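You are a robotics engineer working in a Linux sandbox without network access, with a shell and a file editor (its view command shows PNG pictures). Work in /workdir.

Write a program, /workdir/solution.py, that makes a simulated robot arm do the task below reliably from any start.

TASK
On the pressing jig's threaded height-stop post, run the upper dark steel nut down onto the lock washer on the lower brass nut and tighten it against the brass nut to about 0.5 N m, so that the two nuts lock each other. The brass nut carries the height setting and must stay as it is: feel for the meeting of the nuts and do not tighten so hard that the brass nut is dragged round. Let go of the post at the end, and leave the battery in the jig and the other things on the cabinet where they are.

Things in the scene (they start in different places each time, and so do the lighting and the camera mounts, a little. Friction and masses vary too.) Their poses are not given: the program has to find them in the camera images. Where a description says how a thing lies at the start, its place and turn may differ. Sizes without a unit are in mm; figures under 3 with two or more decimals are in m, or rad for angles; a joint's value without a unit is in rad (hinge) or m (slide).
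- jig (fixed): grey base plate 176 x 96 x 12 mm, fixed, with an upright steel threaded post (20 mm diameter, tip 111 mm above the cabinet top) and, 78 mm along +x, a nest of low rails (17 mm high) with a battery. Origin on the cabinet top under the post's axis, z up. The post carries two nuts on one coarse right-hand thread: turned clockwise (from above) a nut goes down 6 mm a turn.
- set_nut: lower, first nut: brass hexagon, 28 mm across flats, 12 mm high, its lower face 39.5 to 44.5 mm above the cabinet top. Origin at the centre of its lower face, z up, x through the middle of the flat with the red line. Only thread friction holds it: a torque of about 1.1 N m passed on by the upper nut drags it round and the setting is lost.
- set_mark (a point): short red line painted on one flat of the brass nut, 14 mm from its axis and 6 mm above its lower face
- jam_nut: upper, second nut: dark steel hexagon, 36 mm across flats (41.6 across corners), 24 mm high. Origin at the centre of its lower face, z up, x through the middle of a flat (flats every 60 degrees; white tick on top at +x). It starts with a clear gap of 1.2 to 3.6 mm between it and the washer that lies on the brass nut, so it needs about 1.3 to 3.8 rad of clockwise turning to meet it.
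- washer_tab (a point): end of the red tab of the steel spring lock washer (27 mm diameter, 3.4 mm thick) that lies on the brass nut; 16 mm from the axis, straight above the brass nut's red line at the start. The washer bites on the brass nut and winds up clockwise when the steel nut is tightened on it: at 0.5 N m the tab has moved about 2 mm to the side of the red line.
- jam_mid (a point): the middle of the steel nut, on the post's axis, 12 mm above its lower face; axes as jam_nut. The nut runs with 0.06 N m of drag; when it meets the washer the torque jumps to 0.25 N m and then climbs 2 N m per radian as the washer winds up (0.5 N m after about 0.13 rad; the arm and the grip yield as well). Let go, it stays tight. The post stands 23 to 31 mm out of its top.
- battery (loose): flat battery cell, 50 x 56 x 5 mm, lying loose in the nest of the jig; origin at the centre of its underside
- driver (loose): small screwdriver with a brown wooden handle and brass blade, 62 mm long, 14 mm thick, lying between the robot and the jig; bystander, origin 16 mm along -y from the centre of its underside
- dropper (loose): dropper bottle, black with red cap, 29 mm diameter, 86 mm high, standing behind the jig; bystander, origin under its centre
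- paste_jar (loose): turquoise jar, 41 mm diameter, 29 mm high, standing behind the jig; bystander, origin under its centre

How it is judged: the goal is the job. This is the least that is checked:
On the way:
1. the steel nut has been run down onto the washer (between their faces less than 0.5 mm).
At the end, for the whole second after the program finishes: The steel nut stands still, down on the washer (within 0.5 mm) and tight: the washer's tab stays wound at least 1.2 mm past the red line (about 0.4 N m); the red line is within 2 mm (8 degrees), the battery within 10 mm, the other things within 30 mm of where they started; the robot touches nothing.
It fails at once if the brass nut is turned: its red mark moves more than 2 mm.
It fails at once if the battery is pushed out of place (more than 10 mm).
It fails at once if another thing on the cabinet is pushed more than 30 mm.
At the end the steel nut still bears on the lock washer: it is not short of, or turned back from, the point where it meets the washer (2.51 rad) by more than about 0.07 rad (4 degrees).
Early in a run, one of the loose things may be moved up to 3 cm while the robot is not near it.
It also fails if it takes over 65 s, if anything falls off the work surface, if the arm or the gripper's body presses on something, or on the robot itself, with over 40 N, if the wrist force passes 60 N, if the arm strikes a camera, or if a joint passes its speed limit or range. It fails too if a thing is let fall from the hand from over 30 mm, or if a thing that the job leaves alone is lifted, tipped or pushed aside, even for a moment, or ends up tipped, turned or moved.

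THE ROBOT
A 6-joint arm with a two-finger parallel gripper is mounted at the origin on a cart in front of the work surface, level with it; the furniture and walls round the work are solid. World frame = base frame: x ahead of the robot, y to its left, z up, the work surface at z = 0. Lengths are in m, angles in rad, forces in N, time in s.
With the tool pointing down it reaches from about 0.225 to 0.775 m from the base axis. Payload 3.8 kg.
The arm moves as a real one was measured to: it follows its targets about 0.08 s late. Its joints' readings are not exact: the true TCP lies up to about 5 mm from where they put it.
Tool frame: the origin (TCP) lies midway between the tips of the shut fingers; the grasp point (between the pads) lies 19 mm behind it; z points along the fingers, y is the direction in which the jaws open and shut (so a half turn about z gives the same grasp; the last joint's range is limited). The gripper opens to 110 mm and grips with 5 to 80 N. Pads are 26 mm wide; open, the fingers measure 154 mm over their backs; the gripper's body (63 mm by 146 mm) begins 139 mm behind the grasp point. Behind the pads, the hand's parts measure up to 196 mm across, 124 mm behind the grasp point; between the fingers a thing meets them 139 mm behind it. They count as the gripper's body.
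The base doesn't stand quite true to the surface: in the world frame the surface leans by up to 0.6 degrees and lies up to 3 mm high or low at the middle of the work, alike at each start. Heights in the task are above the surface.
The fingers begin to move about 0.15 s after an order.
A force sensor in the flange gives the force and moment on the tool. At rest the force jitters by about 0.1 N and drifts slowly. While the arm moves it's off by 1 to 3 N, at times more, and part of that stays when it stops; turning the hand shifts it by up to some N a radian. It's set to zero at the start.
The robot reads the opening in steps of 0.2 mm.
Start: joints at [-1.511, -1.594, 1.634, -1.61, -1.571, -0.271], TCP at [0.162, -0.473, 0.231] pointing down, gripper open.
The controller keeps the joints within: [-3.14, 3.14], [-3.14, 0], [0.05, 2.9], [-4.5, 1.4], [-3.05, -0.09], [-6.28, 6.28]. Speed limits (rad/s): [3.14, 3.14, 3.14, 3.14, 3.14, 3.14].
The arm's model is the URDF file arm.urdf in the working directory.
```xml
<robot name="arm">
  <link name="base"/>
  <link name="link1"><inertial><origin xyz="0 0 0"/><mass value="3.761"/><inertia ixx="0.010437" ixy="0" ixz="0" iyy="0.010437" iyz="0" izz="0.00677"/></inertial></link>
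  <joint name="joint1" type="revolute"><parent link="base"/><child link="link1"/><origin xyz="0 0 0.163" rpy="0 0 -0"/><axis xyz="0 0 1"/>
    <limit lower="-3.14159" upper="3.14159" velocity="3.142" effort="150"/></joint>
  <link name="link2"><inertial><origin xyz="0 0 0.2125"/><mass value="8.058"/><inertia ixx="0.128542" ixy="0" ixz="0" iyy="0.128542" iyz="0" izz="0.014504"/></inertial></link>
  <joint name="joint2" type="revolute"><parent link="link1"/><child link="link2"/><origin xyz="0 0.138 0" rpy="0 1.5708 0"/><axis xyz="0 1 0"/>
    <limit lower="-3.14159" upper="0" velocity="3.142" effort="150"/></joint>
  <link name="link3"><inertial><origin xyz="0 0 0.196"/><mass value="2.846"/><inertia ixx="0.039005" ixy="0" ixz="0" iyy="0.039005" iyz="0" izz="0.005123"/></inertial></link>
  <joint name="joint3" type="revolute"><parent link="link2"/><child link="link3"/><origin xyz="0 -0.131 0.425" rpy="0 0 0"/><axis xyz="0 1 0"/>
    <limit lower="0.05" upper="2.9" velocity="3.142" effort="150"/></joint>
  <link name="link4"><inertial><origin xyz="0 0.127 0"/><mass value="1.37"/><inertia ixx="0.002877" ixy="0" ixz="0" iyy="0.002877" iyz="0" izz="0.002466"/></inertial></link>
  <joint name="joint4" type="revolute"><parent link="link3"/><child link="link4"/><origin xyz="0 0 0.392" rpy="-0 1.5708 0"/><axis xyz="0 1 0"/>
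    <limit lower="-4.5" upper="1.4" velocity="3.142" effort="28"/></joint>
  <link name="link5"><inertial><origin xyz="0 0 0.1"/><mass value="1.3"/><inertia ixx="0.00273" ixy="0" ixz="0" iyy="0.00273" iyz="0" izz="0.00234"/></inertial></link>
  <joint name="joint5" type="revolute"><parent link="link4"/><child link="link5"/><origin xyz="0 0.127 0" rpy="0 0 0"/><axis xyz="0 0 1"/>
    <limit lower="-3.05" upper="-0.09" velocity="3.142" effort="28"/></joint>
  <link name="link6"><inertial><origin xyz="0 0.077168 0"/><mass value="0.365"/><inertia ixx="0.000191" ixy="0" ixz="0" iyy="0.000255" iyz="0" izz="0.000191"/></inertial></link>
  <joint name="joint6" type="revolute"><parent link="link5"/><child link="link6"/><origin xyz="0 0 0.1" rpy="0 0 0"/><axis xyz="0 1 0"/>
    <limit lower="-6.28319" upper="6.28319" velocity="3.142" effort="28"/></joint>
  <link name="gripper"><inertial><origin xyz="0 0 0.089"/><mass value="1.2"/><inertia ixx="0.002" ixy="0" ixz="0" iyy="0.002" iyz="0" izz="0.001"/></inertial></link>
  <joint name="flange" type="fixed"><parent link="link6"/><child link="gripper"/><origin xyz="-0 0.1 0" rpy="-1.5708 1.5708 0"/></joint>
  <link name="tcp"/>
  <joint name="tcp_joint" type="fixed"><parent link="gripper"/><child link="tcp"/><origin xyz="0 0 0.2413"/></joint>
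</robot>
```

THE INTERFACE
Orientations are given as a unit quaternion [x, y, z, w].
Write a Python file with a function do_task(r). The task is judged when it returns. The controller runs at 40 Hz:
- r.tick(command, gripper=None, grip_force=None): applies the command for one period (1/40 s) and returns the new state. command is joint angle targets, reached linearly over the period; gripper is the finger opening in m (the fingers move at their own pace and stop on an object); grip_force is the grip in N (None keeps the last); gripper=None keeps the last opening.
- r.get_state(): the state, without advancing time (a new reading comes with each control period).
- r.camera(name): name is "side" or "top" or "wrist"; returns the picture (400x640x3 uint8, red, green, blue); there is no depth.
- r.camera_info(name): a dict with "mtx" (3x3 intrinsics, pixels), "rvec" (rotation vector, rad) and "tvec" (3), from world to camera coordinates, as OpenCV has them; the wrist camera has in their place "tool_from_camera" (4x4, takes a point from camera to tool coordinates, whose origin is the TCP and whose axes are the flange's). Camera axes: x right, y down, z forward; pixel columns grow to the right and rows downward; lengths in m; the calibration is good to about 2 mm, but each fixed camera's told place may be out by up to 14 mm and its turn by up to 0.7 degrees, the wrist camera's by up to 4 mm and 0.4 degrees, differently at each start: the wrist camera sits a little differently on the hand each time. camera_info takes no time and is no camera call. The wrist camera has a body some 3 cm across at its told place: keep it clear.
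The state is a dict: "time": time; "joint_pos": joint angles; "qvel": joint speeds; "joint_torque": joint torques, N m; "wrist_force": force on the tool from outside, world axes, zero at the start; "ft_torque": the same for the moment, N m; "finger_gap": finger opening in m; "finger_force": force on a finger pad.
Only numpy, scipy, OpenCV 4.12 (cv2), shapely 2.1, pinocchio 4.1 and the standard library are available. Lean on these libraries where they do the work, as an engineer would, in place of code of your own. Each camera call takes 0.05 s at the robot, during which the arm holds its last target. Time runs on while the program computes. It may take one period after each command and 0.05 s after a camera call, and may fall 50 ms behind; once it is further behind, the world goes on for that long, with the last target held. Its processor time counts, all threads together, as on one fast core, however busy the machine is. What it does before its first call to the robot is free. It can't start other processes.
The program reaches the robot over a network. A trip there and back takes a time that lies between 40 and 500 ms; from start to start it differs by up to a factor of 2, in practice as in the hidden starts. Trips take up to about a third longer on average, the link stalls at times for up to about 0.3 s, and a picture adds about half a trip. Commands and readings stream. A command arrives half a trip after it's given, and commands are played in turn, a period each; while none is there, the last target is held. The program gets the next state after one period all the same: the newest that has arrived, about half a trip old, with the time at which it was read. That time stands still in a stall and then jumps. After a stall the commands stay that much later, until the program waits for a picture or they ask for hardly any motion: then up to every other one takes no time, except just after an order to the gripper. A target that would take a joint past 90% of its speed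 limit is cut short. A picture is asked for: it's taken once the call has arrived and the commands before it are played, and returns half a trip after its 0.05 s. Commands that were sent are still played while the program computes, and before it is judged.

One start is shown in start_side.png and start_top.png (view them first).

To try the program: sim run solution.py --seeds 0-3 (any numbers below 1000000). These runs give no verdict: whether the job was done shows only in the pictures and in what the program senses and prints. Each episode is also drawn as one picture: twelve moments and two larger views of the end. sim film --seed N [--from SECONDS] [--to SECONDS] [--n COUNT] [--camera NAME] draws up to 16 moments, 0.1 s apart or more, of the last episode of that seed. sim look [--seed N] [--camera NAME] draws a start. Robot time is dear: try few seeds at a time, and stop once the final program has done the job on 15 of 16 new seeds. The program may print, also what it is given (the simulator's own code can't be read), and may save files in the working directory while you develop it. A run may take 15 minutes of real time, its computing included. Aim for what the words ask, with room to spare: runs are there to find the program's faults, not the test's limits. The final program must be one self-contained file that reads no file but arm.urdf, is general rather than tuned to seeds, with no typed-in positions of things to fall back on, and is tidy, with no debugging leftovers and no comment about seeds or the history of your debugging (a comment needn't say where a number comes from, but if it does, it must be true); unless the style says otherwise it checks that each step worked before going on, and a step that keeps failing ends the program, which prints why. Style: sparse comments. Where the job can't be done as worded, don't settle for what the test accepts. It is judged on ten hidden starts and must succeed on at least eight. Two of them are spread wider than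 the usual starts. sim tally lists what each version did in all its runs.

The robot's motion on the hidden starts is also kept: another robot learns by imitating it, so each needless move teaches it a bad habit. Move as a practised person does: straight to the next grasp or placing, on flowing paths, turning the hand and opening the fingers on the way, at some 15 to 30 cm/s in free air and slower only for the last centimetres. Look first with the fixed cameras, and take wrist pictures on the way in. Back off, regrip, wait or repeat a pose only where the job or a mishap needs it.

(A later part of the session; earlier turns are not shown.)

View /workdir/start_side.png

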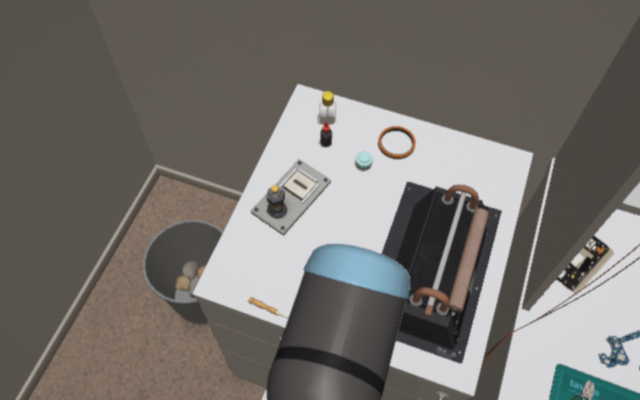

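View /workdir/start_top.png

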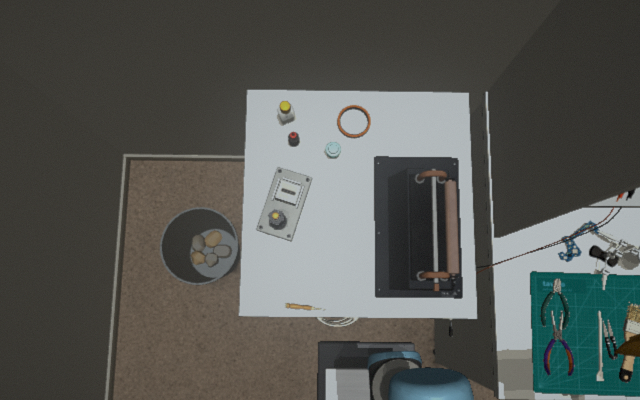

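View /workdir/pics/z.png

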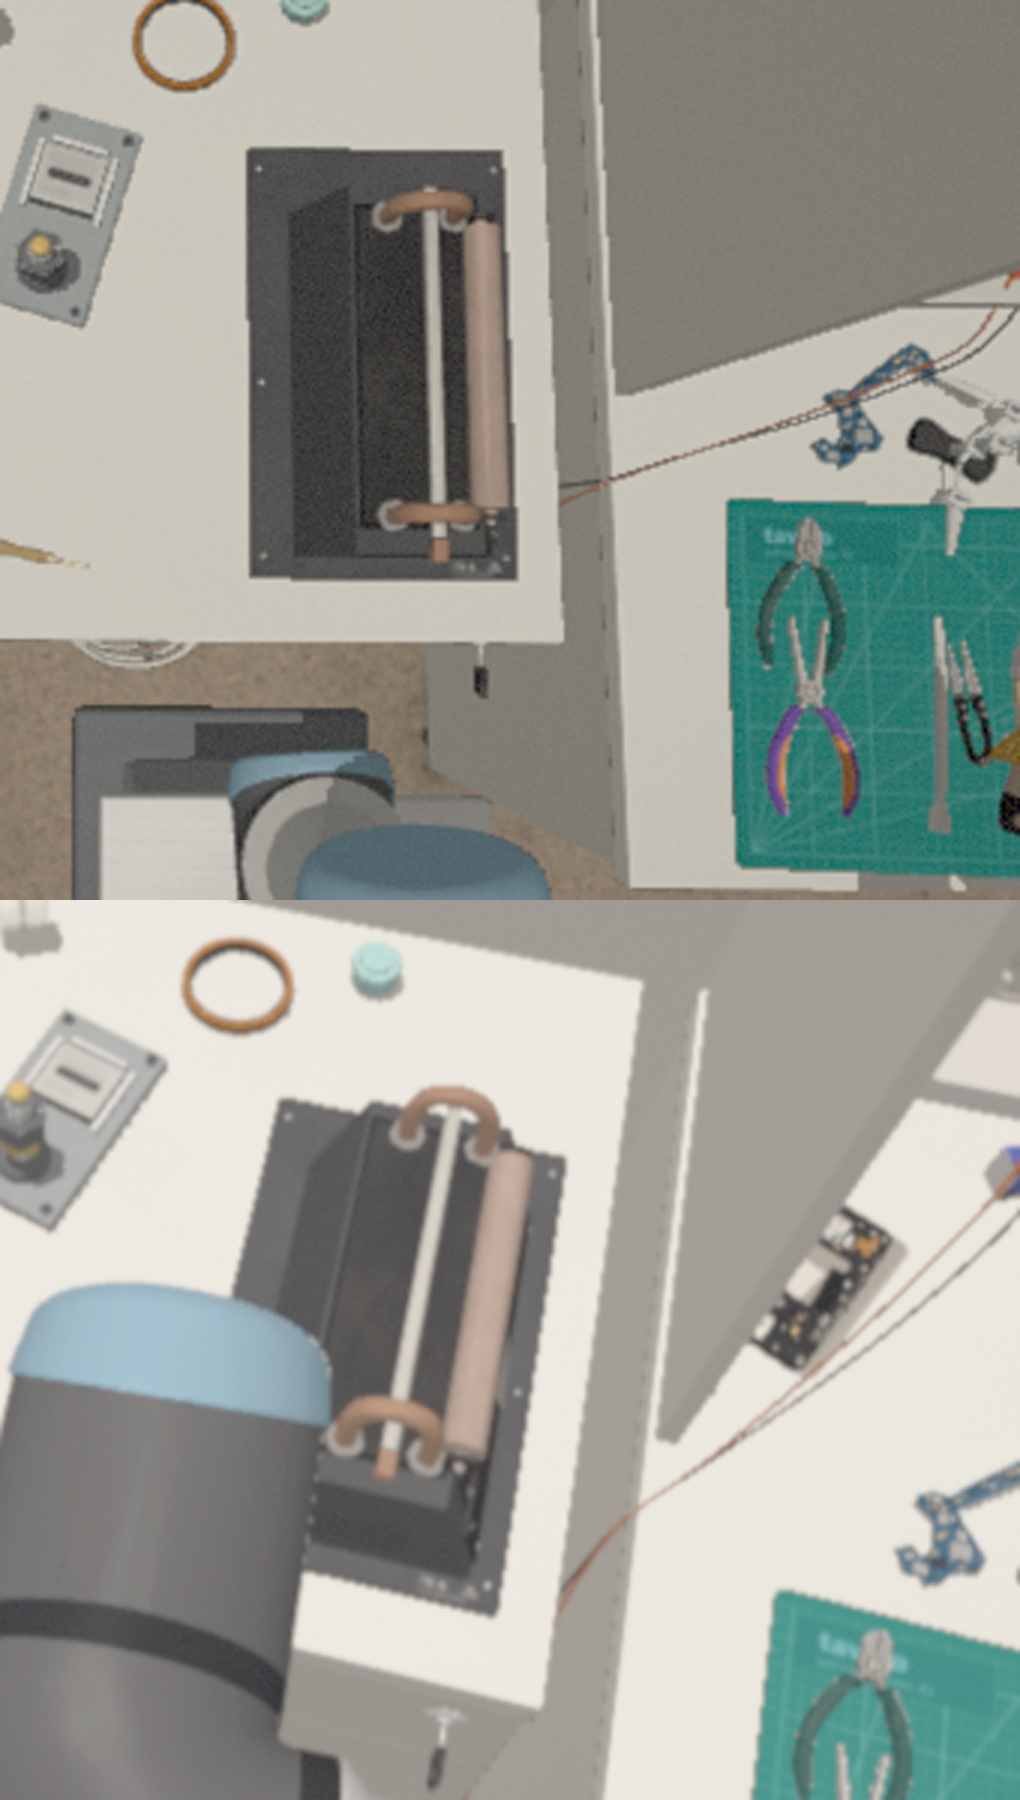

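```bash
cd /workdir; cat > tri.py <<'E'
import cv2,numpy as np,pickle,glob
d=pickle.load(open(sorted(glob.glob('data/g*'))[0],'rb'))
P={n:d[n+'_i']['mtx']@np.c_[cv2.Rodrigues(d[n+'_i']['rvec'])[0],d[n+'_i']['tvec']] for n in('top','side')}
for nm,a,b in [('handle near',(432,512),(392,1408)),('handle far',(428,198),(452,1095)),('roller near',(490,508),(465,1452)),('press corner',(517,580),(497,1615)),('press corner2',(247,150),(282,1100)),('wall foot',(620,394),(665,1440)),('cab',(563,641),(542,1708)),('cap',(40,245),(18,1092)),('shelf',(905,305),(918,1098))]:
    a=np.array(a)/3+[300,100]; b=(np.array(b)-[0,900])/3+[300,100]
    X=cv2.triangulatePoints(P['top'],P['side'],a,b).ravel(); print(nm,(X[:3]/X[3]).round(3))
E
python3 tri.py
```

```text
handle near [ 0.38  -0.082  0.148]
handle far [ 0.621 -0.085  0.14 ]
roller near [ 0.383 -0.136  0.101]
press corner [ 0.326 -0.186 -0.02 ]
press corner2 [ 0.706  0.035 -0.042]
wall foot [ 0.485 -0.284 -0.03 ]
cab [ 0.274 -0.225 -0.03 ]
cap [0.6   0.218 0.061]
shelf [ 0.49  -0.299  0.42 ]
```

```bash
cd /workdir; cat > top.py <<'E'
import cv2,numpy as np,pickle,glob
d=pickle.load(open(sorted(glob.glob('data/g*'))[0],'rb'))
out=[]
for f in sorted(glob.glob('data/g*')):
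    d=pickle.load(open(f,'rb'));i=d['top_i']
    xs=np.arange(.85,.25,-.001);ys=np.arange(.42,-.0,-.001)
    P=np.stack(np.broadcast_arrays(xs[:,None],ys[None],.012),-1)
    R=cv2.Rodrigues(i['rvec'])[0];u=(P@R.T+i['tvec'])@i['mtx'].T;u=(u[...,:2]/u[...,2:]).astype('f4')
    out.append(cv2.remap(d['top'][:,:,::-1],u,None,cv2.INTER_CUBIC))
cv2.imwrite('pics/z.png',cv2.resize(np.hstack(out),None,fx=2,fy=2))
E
python3 top.py
cat > look.py <<'E'
import numpy as np, cv2, pickle, time, pinocchio as pin
M=pin.buildModelFromUrdf('arm.urdf');D=M.createData();F=M.getFrameId('tcp')
def fk(q):
    pin.framesForwardKinematics(M,D,q);return D.oMf[F].homogeneous.copy()
def down(y):
    c,s=np.cos(y),np.sin(y);return np.array([[c,s,0],[s,-c,0],[0,0,-1.]])
def ik(p,R,q):
    q=q.copy()
    for _ in range(10):
        T=fk(q);e=np.r_[p-T[:3,3],pin.log3(R@T[:3,:3].T)]
        if np.abs(e).max()<1e-7:break
        q+=np.linalg.solve(pin.computeFrameJacobian(M,D,q,F,pin.LOCAL_WORLD_ALIGNED),e)
    return q
def find(img,i):
    hsv=cv2.cvtColor(img,cv2.COLOR_RGB2HSV);g=cv2.cvtColor(img,cv2.COLOR_RGB2GRAY)
    m=cv2.inRange(hsv,(10,110,80),(32,255,255));n,l,st,c=cv2.connectedComponentsWithStats(m)
    R=cv2.Rodrigues(i['rvec'])[0];o=-R.T@i['tvec'];best=[]
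    for k in range(1,n):
        if not 15<st[k,4]<90 or max(st[k,2:4])>12:continue
        v=R.T@np.linalg.solve(i['mtx'],[*c[k],1]);p=o+v*(.111-o[2])/v[2]
        if not(.3<p[0]<.72 and .03<p[1]<.4):continue
        a=np.arange(0,6.28,.3);best.append((np.mean(g[(c[k,1]+7*np.sin(a)).astype(int),(c[k,0]+7*np.cos(a)).astype(int)]),p))
    print(best);return min(best,key=lambda b:b[0])[1]
def do_task(r):
    d={'top':r.camera('top'),'top_i':r.camera_info('top'),'w':[],'log':[]}
    p=find(d['top'],d['top_i']);d['p']=p
    q=r.get_state()['joint_pos'];T=fk(q);y0=np.arctan2(T[1,0],T[0,0]);p0=T[:3,3]
    y1=y0+np.arctan2(p[1],p[0])-np.arctan2(p0[1],p0[0]);print(y0,y1)
    def go(C,ya,yb,T,g):
        nonlocal q
        n=int(T*40)
        for k in range(1,n+1):
            t=k/n;s=t*t*(3-2*t);P=np.array(C)
            while len(P)>1:P=P[:-1]*(1-s)+P[1:]*s
            q=ik(P[0],down(ya+(yb-ya)*s),q);d['log'].append((q,r.tick(q,g)))
    def snap():
        for _ in range(6):d['log'].append((q,r.tick(q)))
        im=r.camera('wrist');d['w'].append((im,r.camera_info('wrist'),r.get_state(),q))
    h=np.r_[p[:2],.16]
    go([p0,[.24,-.2,.31],[p[0]-.1,p[1]-.05,.31],h],y0,y1,3.6,.07);snap()
    h2=np.r_[p[:2],.135]
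    go([h,h2],y1,y1,.5,.07);snap()
    go([h2,h2],y1,y1+1.57,1.5,.07);snap()
    go([h2,h2],y1+1.57,y1-1.57,2.5,.07);snap()
    pickle.dump(d,open(f'data/l{time.time_ns()}.pkl','wb'))
E
sim run look.py --seeds 1,5,10 || sim run look.py --seeds 4-6
```

View /workdir/pics/z.png

```text
seed 1: ran (10.73 s)
  peaks (forces smoothed over 0.04 s; joint_speed as a share of its limit): {'wrist_N': 2.33, 'joint_speed': 0.6}
  printed:
    [(np.float64(70.14285714285714), array([0.39836479, 0.16930789, 0.111     ]))]
    1.9016049803897017 3.543456613274148
seed 5: ran (10.76 s)
  peaks (forces smoothed over 0.04 s; joint_speed as a share of its limit): {'wrist_N': 6.12, 'joint_speed': 0.6}
  printed:
    [(np.float64(101.76190476190476), array([0.5780362 , 0.30698741, 0.111     ]))]
    1.9015929804187923 3.62977283122646
seed 10: ran (10.67 s)
  peaks (forces smoothed over 0.04 s; joint_speed as a share of its limit): {'wrist_N': 4.49, 'joint_speed': 0.6}
  printed:
    [(np.float64(86.52380952380952), array([0.53146522, 0.24521608, 0.111     ]))]
    1.9015929804187923 3.5738593464209933
seed 1 drawn, picture: /workdir/pics/film_5_1.png
seed 5 drawn, picture: /workdir/pics/film_5_5.png
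seed 10 drawn, picture: /workdir/pics/film_5_10.png
3 run
```

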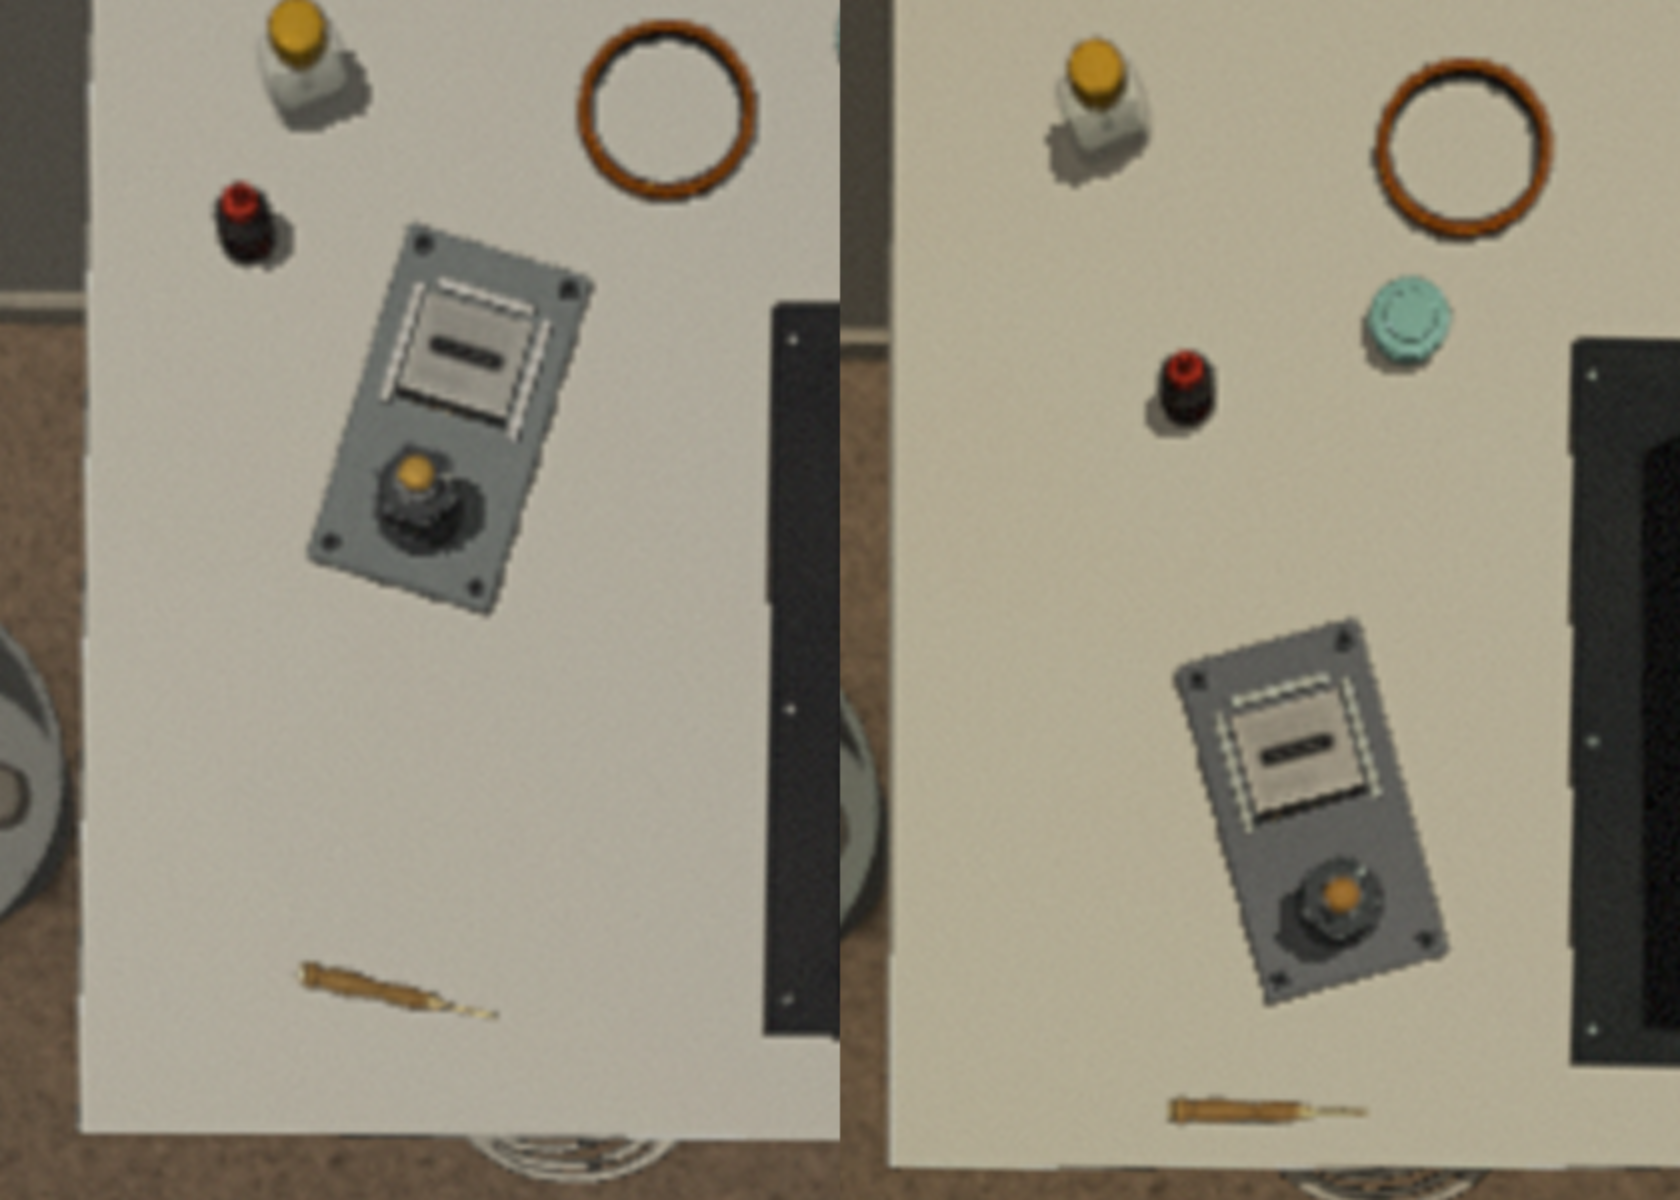

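```bash
cd /workdir; python3 -c "
import cv2,numpy as np,pickle,glob
D=[pickle.load(open(f,'rb')) for f in sorted(glob.glob('data/l*'))]
cv2.imwrite('pics/m.png',np.vstack([np.hstack([d['w'][k][0][:,:,::-1] for k in (0,1,2)]) for d in D]))
cv2.imwrite('pics/z.png',np.vstack([np.hstack([cv2.resize(d['w'][k][0][130:270,245:405,::-1],None,fx=4,fy=4,interpolation=cv2.INTER_CUBIC) for k in (0,1,2)]) for d in D]))
np.set_printoptions(precision=3,suppress=True,linewidth=150)
for d in D:
  for w in d['w']: print(w[2]['wrist_force'],w[2]['ft_torque'],w[2]['finger_gap'],(w[2]['joint_pos']-w[3])*1e3)
"
```

View /workdir/pics/m.png

View /workdir/pics/z.png

View /workdir/pics/film_5_1.png

```text
[ 1.586 -2.252  0.026] [ 0.078  0.022 -0.075] 0.070052 [ 0.008  0.085  0.015  0.037 -0.     0.051]
[ 0.888 -2.648 -0.179] [ 0.07   0.018 -0.062] 0.070052 [ 0.008  0.038  0.009  0.018 -0.     0.003]
[ 3.59  -0.523  0.722] [ 0.035  0.104 -0.021] 0.070052 [-0.003  0.002 -0.005 -0.014 -0.005  0.32 ]
[-0.476 -0.891 -0.276] [ 0.036 -0.002 -0.037] 0.070052 [-0.003  0.001 -0.001  0.012 -0.003 -0.073]
[-1.723 -4.664  0.623] [-0.28   0.08  -0.201] 0.070052 [-0.     0.063 -0.     0.002 -0.     0.036]
[-0.808 -4.219  0.338] [-0.265  0.02  -0.166] 0.070052 [-0.     0.026  0.016  0.01  -0.012 -0.   ]
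[ 2.626 -4.553  0.413] [-0.25  -0.163 -0.168] 0.070052 [ 0.001  0.003  0.002 -0.01  -0.004  0.04 ]
[ 0.247 -0.409  1.019] [-0.051  0.006  0.019] 0.070052 [ 0.     0.002  0.006  0.004  0.009 -0.028]
[ 0.339  7.715 -0.052] [ 0.055  0.005 -0.129] 0.070052 [ 0.001  0.032  0.016  0.004 -0.     0.001]
[0.843 7.378 0.682] [ 0.055  0.004 -0.117] 0.070052 [ 0.001  0.029  0.002  0.022 -0.    -0.011]
[-5.451  7.754  0.269] [ 0.04   0.028 -0.087] 0.070052 [ 0.002  0.006  0.001  0.    -0.017  0.054]
[0.494 0.815 0.95 ] [ 0.024 -0.002 -0.007] 0.070052 [ 0.002 -0.008  0.004  0.004 -0.003 -0.027]
```

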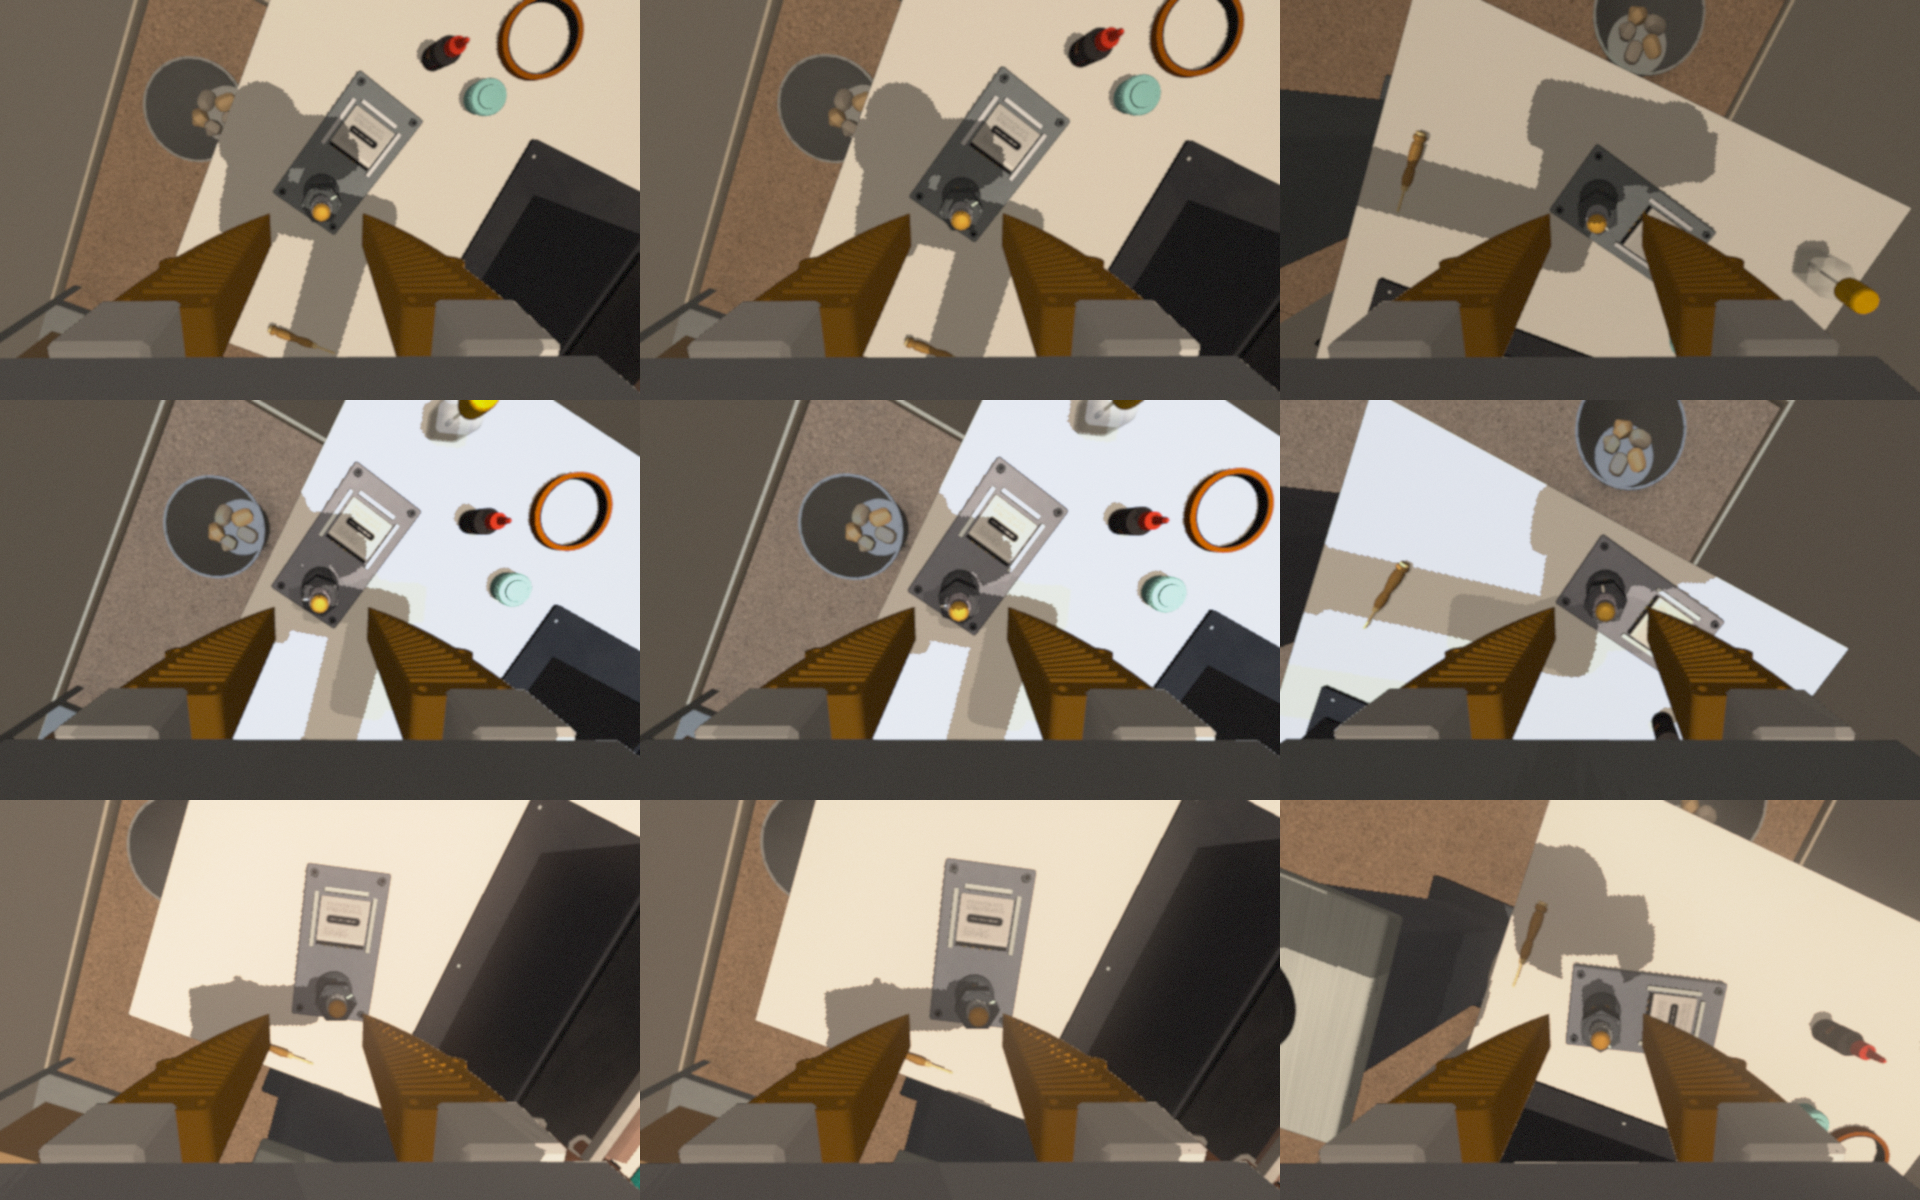

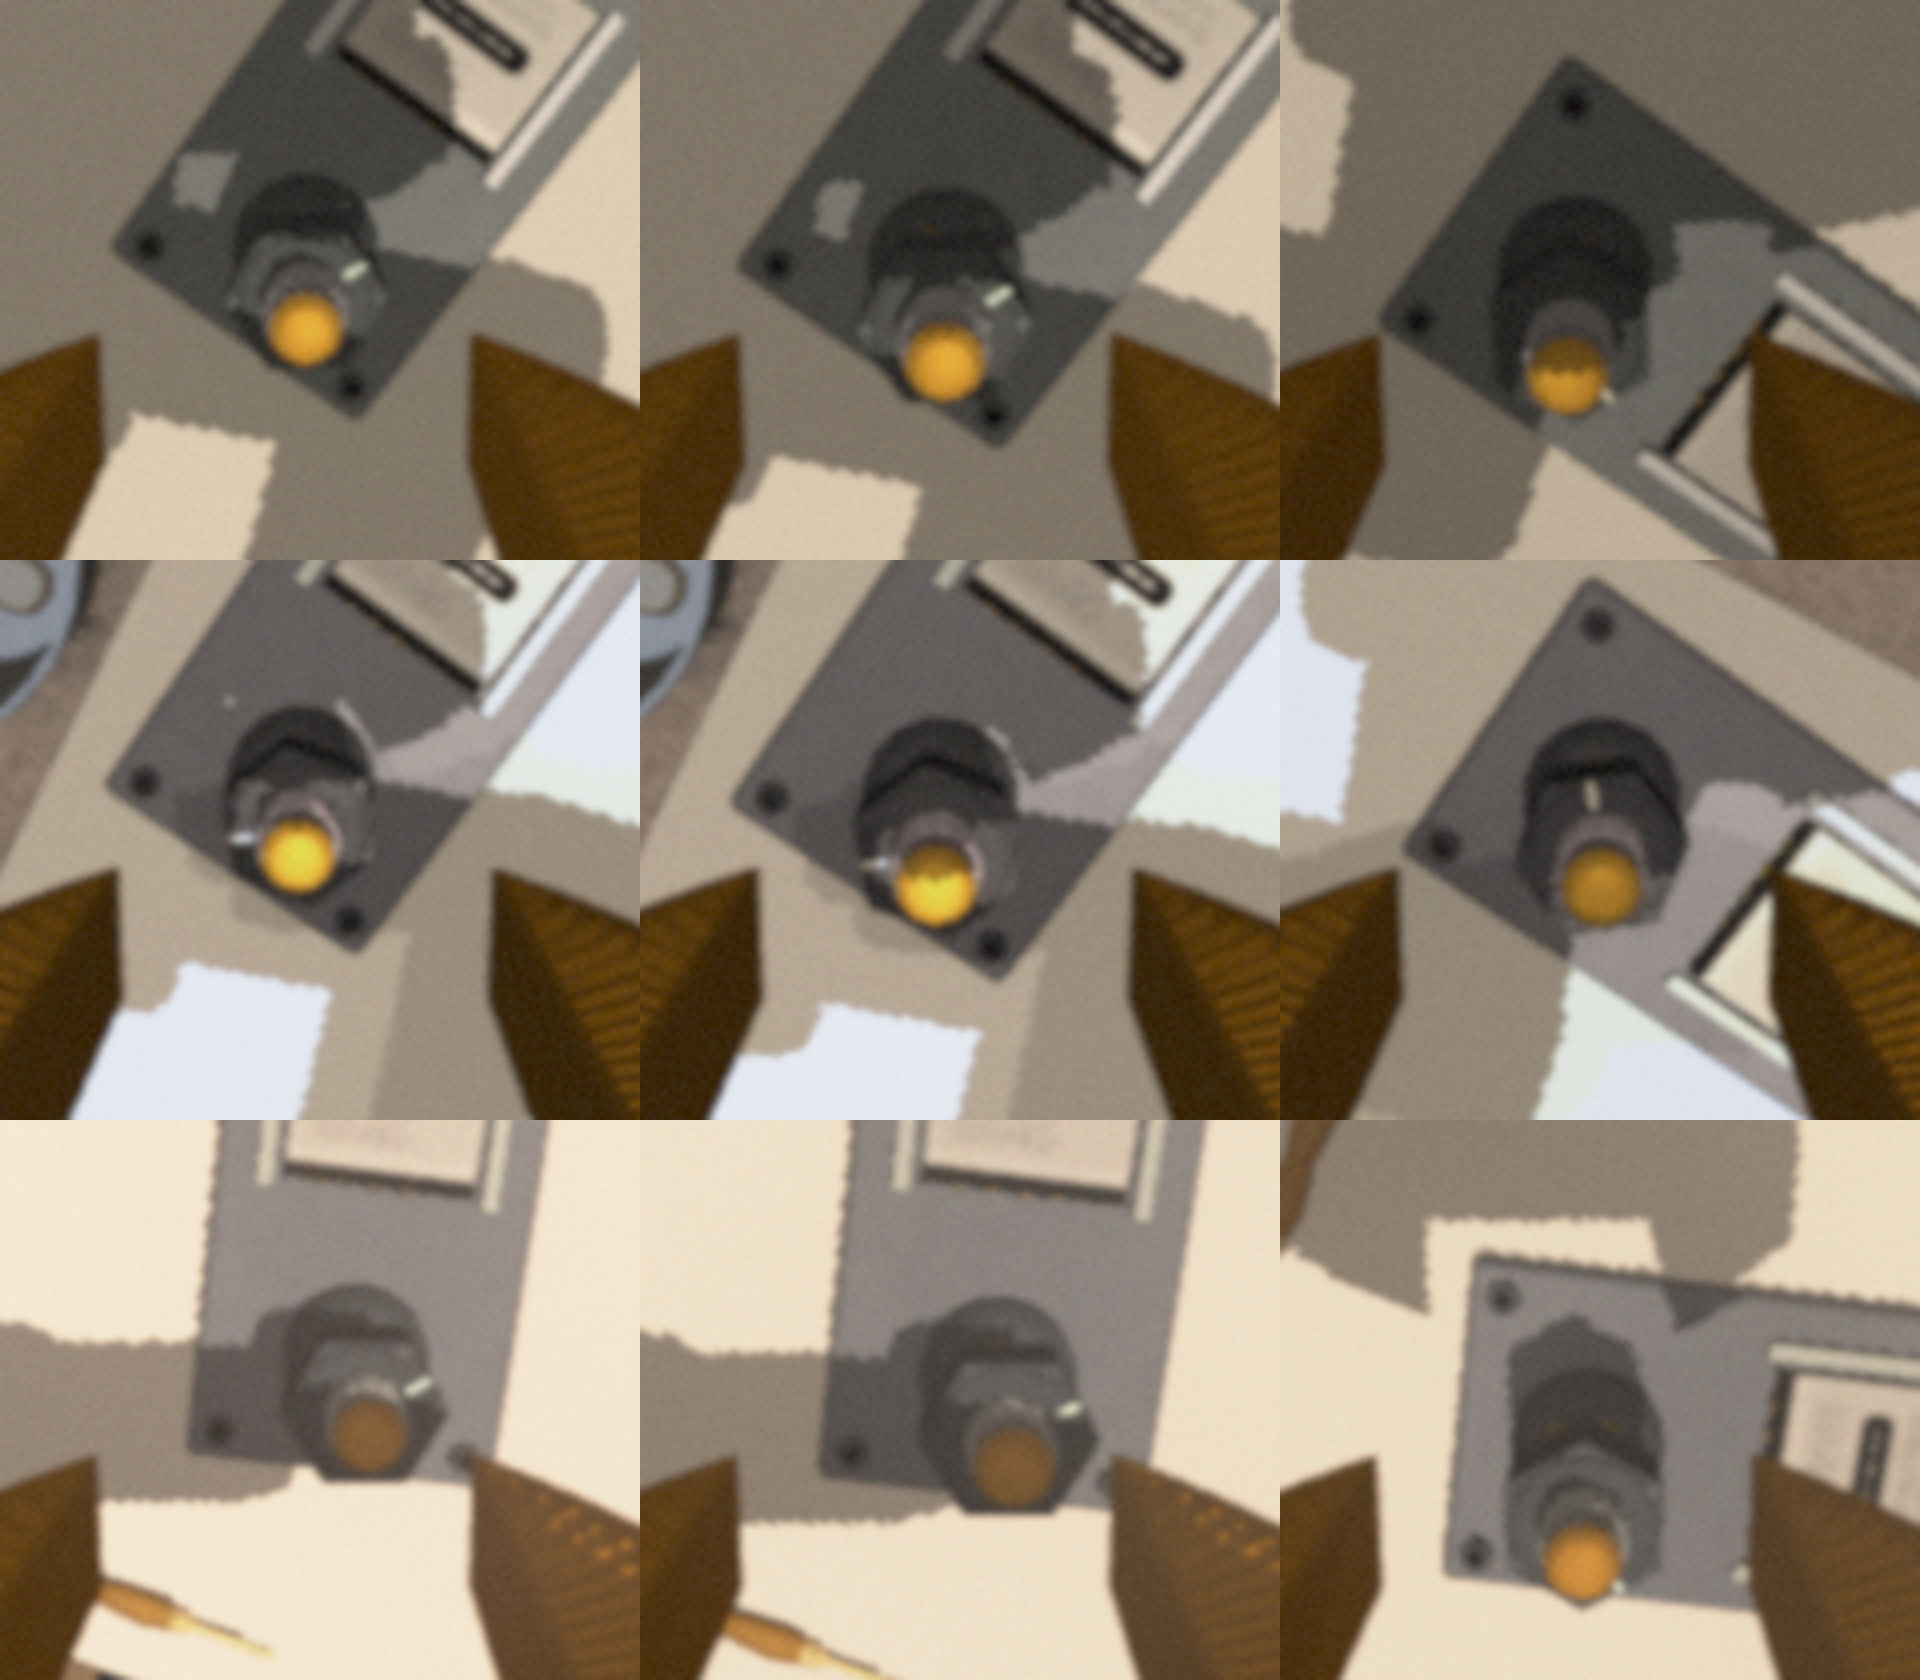

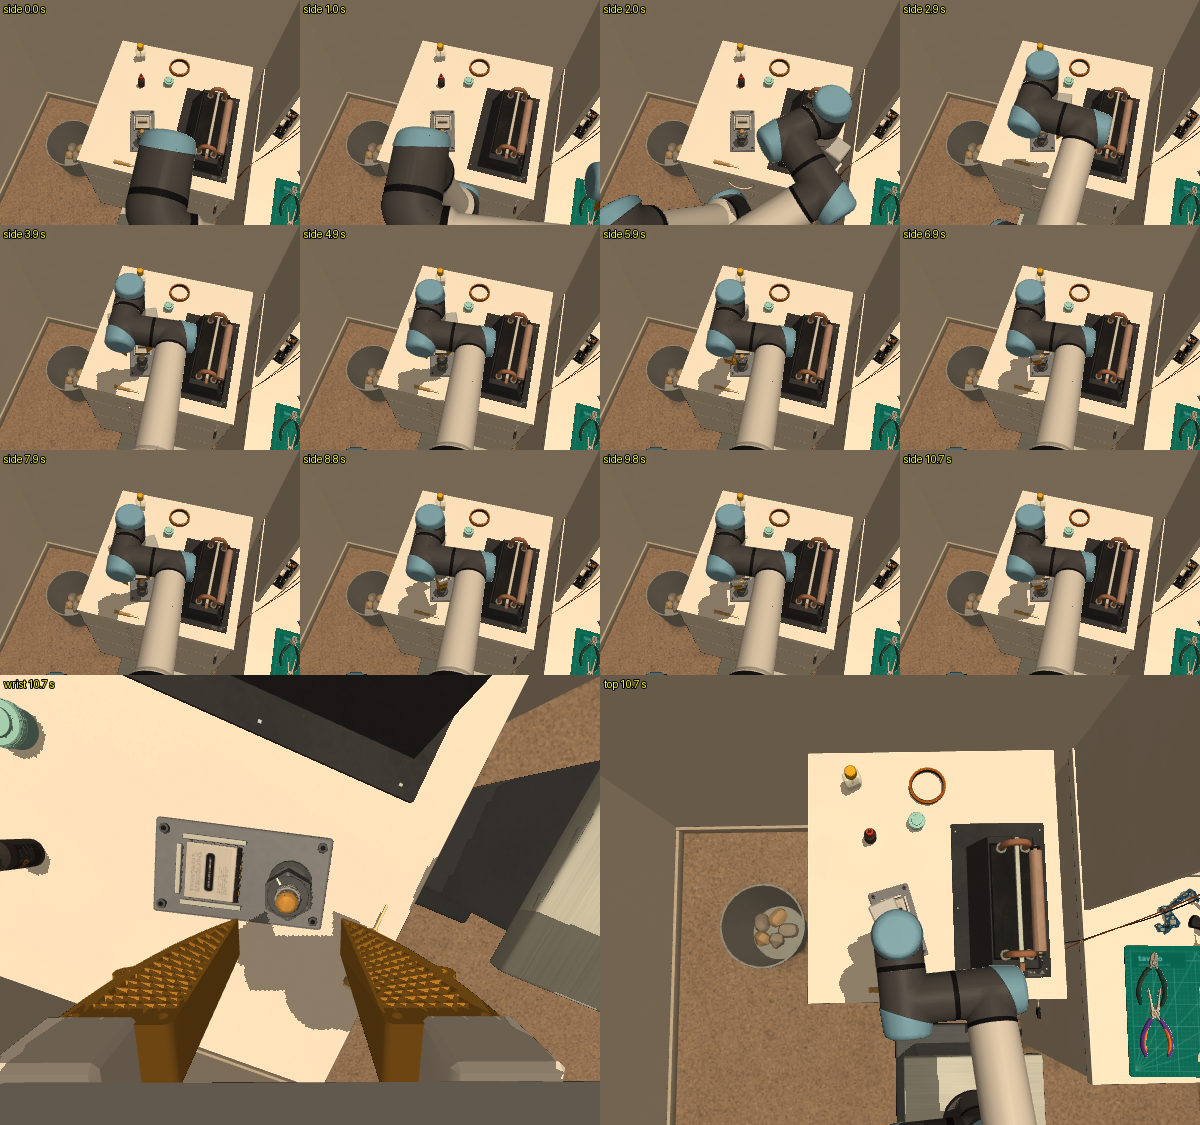

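```bash
cd /workdir; python3 -c "import matplotlib" ; cat > plot.py <<'E'
import cv2,numpy as np
def panel(t,Y,title,w=620,h=230):
    im=np.full((h,w,3),255,'uint8');Y=np.array(Y,float).reshape(len(t),-1);lo,hi=np.nanmin(Y),np.nanmax(Y)+1e-9;t=np.array(t)
    X=50+(t-t.min())/(np.ptp(t)+1e-9)*(w-55)
    for v in np.linspace(lo,hi,5):
        y=int(h-15-(v-lo)/(hi-lo)*(h-35));cv2.line(im,(50,y),(w,y),(225,)*3);cv2.putText(im,f'{v:.3g}',(0,y+3),0,.38,(0,0,0))
    for v in np.linspace(t.min(),t.max(),7)[:-1]:
        cv2.putText(im,f'{v:.2f}',(int(50+(v-t.min())/np.ptp(t)*(w-55)),h-2),0,.38,(0,0,0))
    for k in range(Y.shape[1]):
        cv2.polylines(im,[np.c_[X,h-15-(Y[:,k]-lo)/(hi-lo)*(h-35)].astype('i4')],False,[(0,0,220),(0,160,0),(220,0,0),(0,0,0)][k%4],1,cv2.LINE_AA)
    cv2.putText(im,title,(60,12),0,.45,(0,0,0));return im
E
python3 -c "
from plot import *
import pickle,glob
D=[pickle.load(open(f,'rb')) for f in sorted(glob.glob('data/l*'))]
o=[]
for d in D:
  S=[l[1] for l in d['log']];t=[s['time'] for s in S]
  o.append(np.vstack([panel(t,[s['wrist_force'] for s in S],'F'),panel(t,[s['ft_torque'] for s in S],'M'),panel(t,[s['ft_torque'][2] for s in S],'Mz'),panel(t,[s['joint_torque'][5] for s in S],'tau6'),panel(t,[(l[0][5],l[1]['joint_pos'][5]) for l in d['log']],'q6')]))
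cv2.imwrite('pics/m.png',np.hstack(o))
"
```

View /workdir/pics/m.png

```text
Traceback (most recent call last):
  File "<string>", line 1, in <module>
    import matplotlib
ModuleNotFoundError: No module named 'matplotlib'
```

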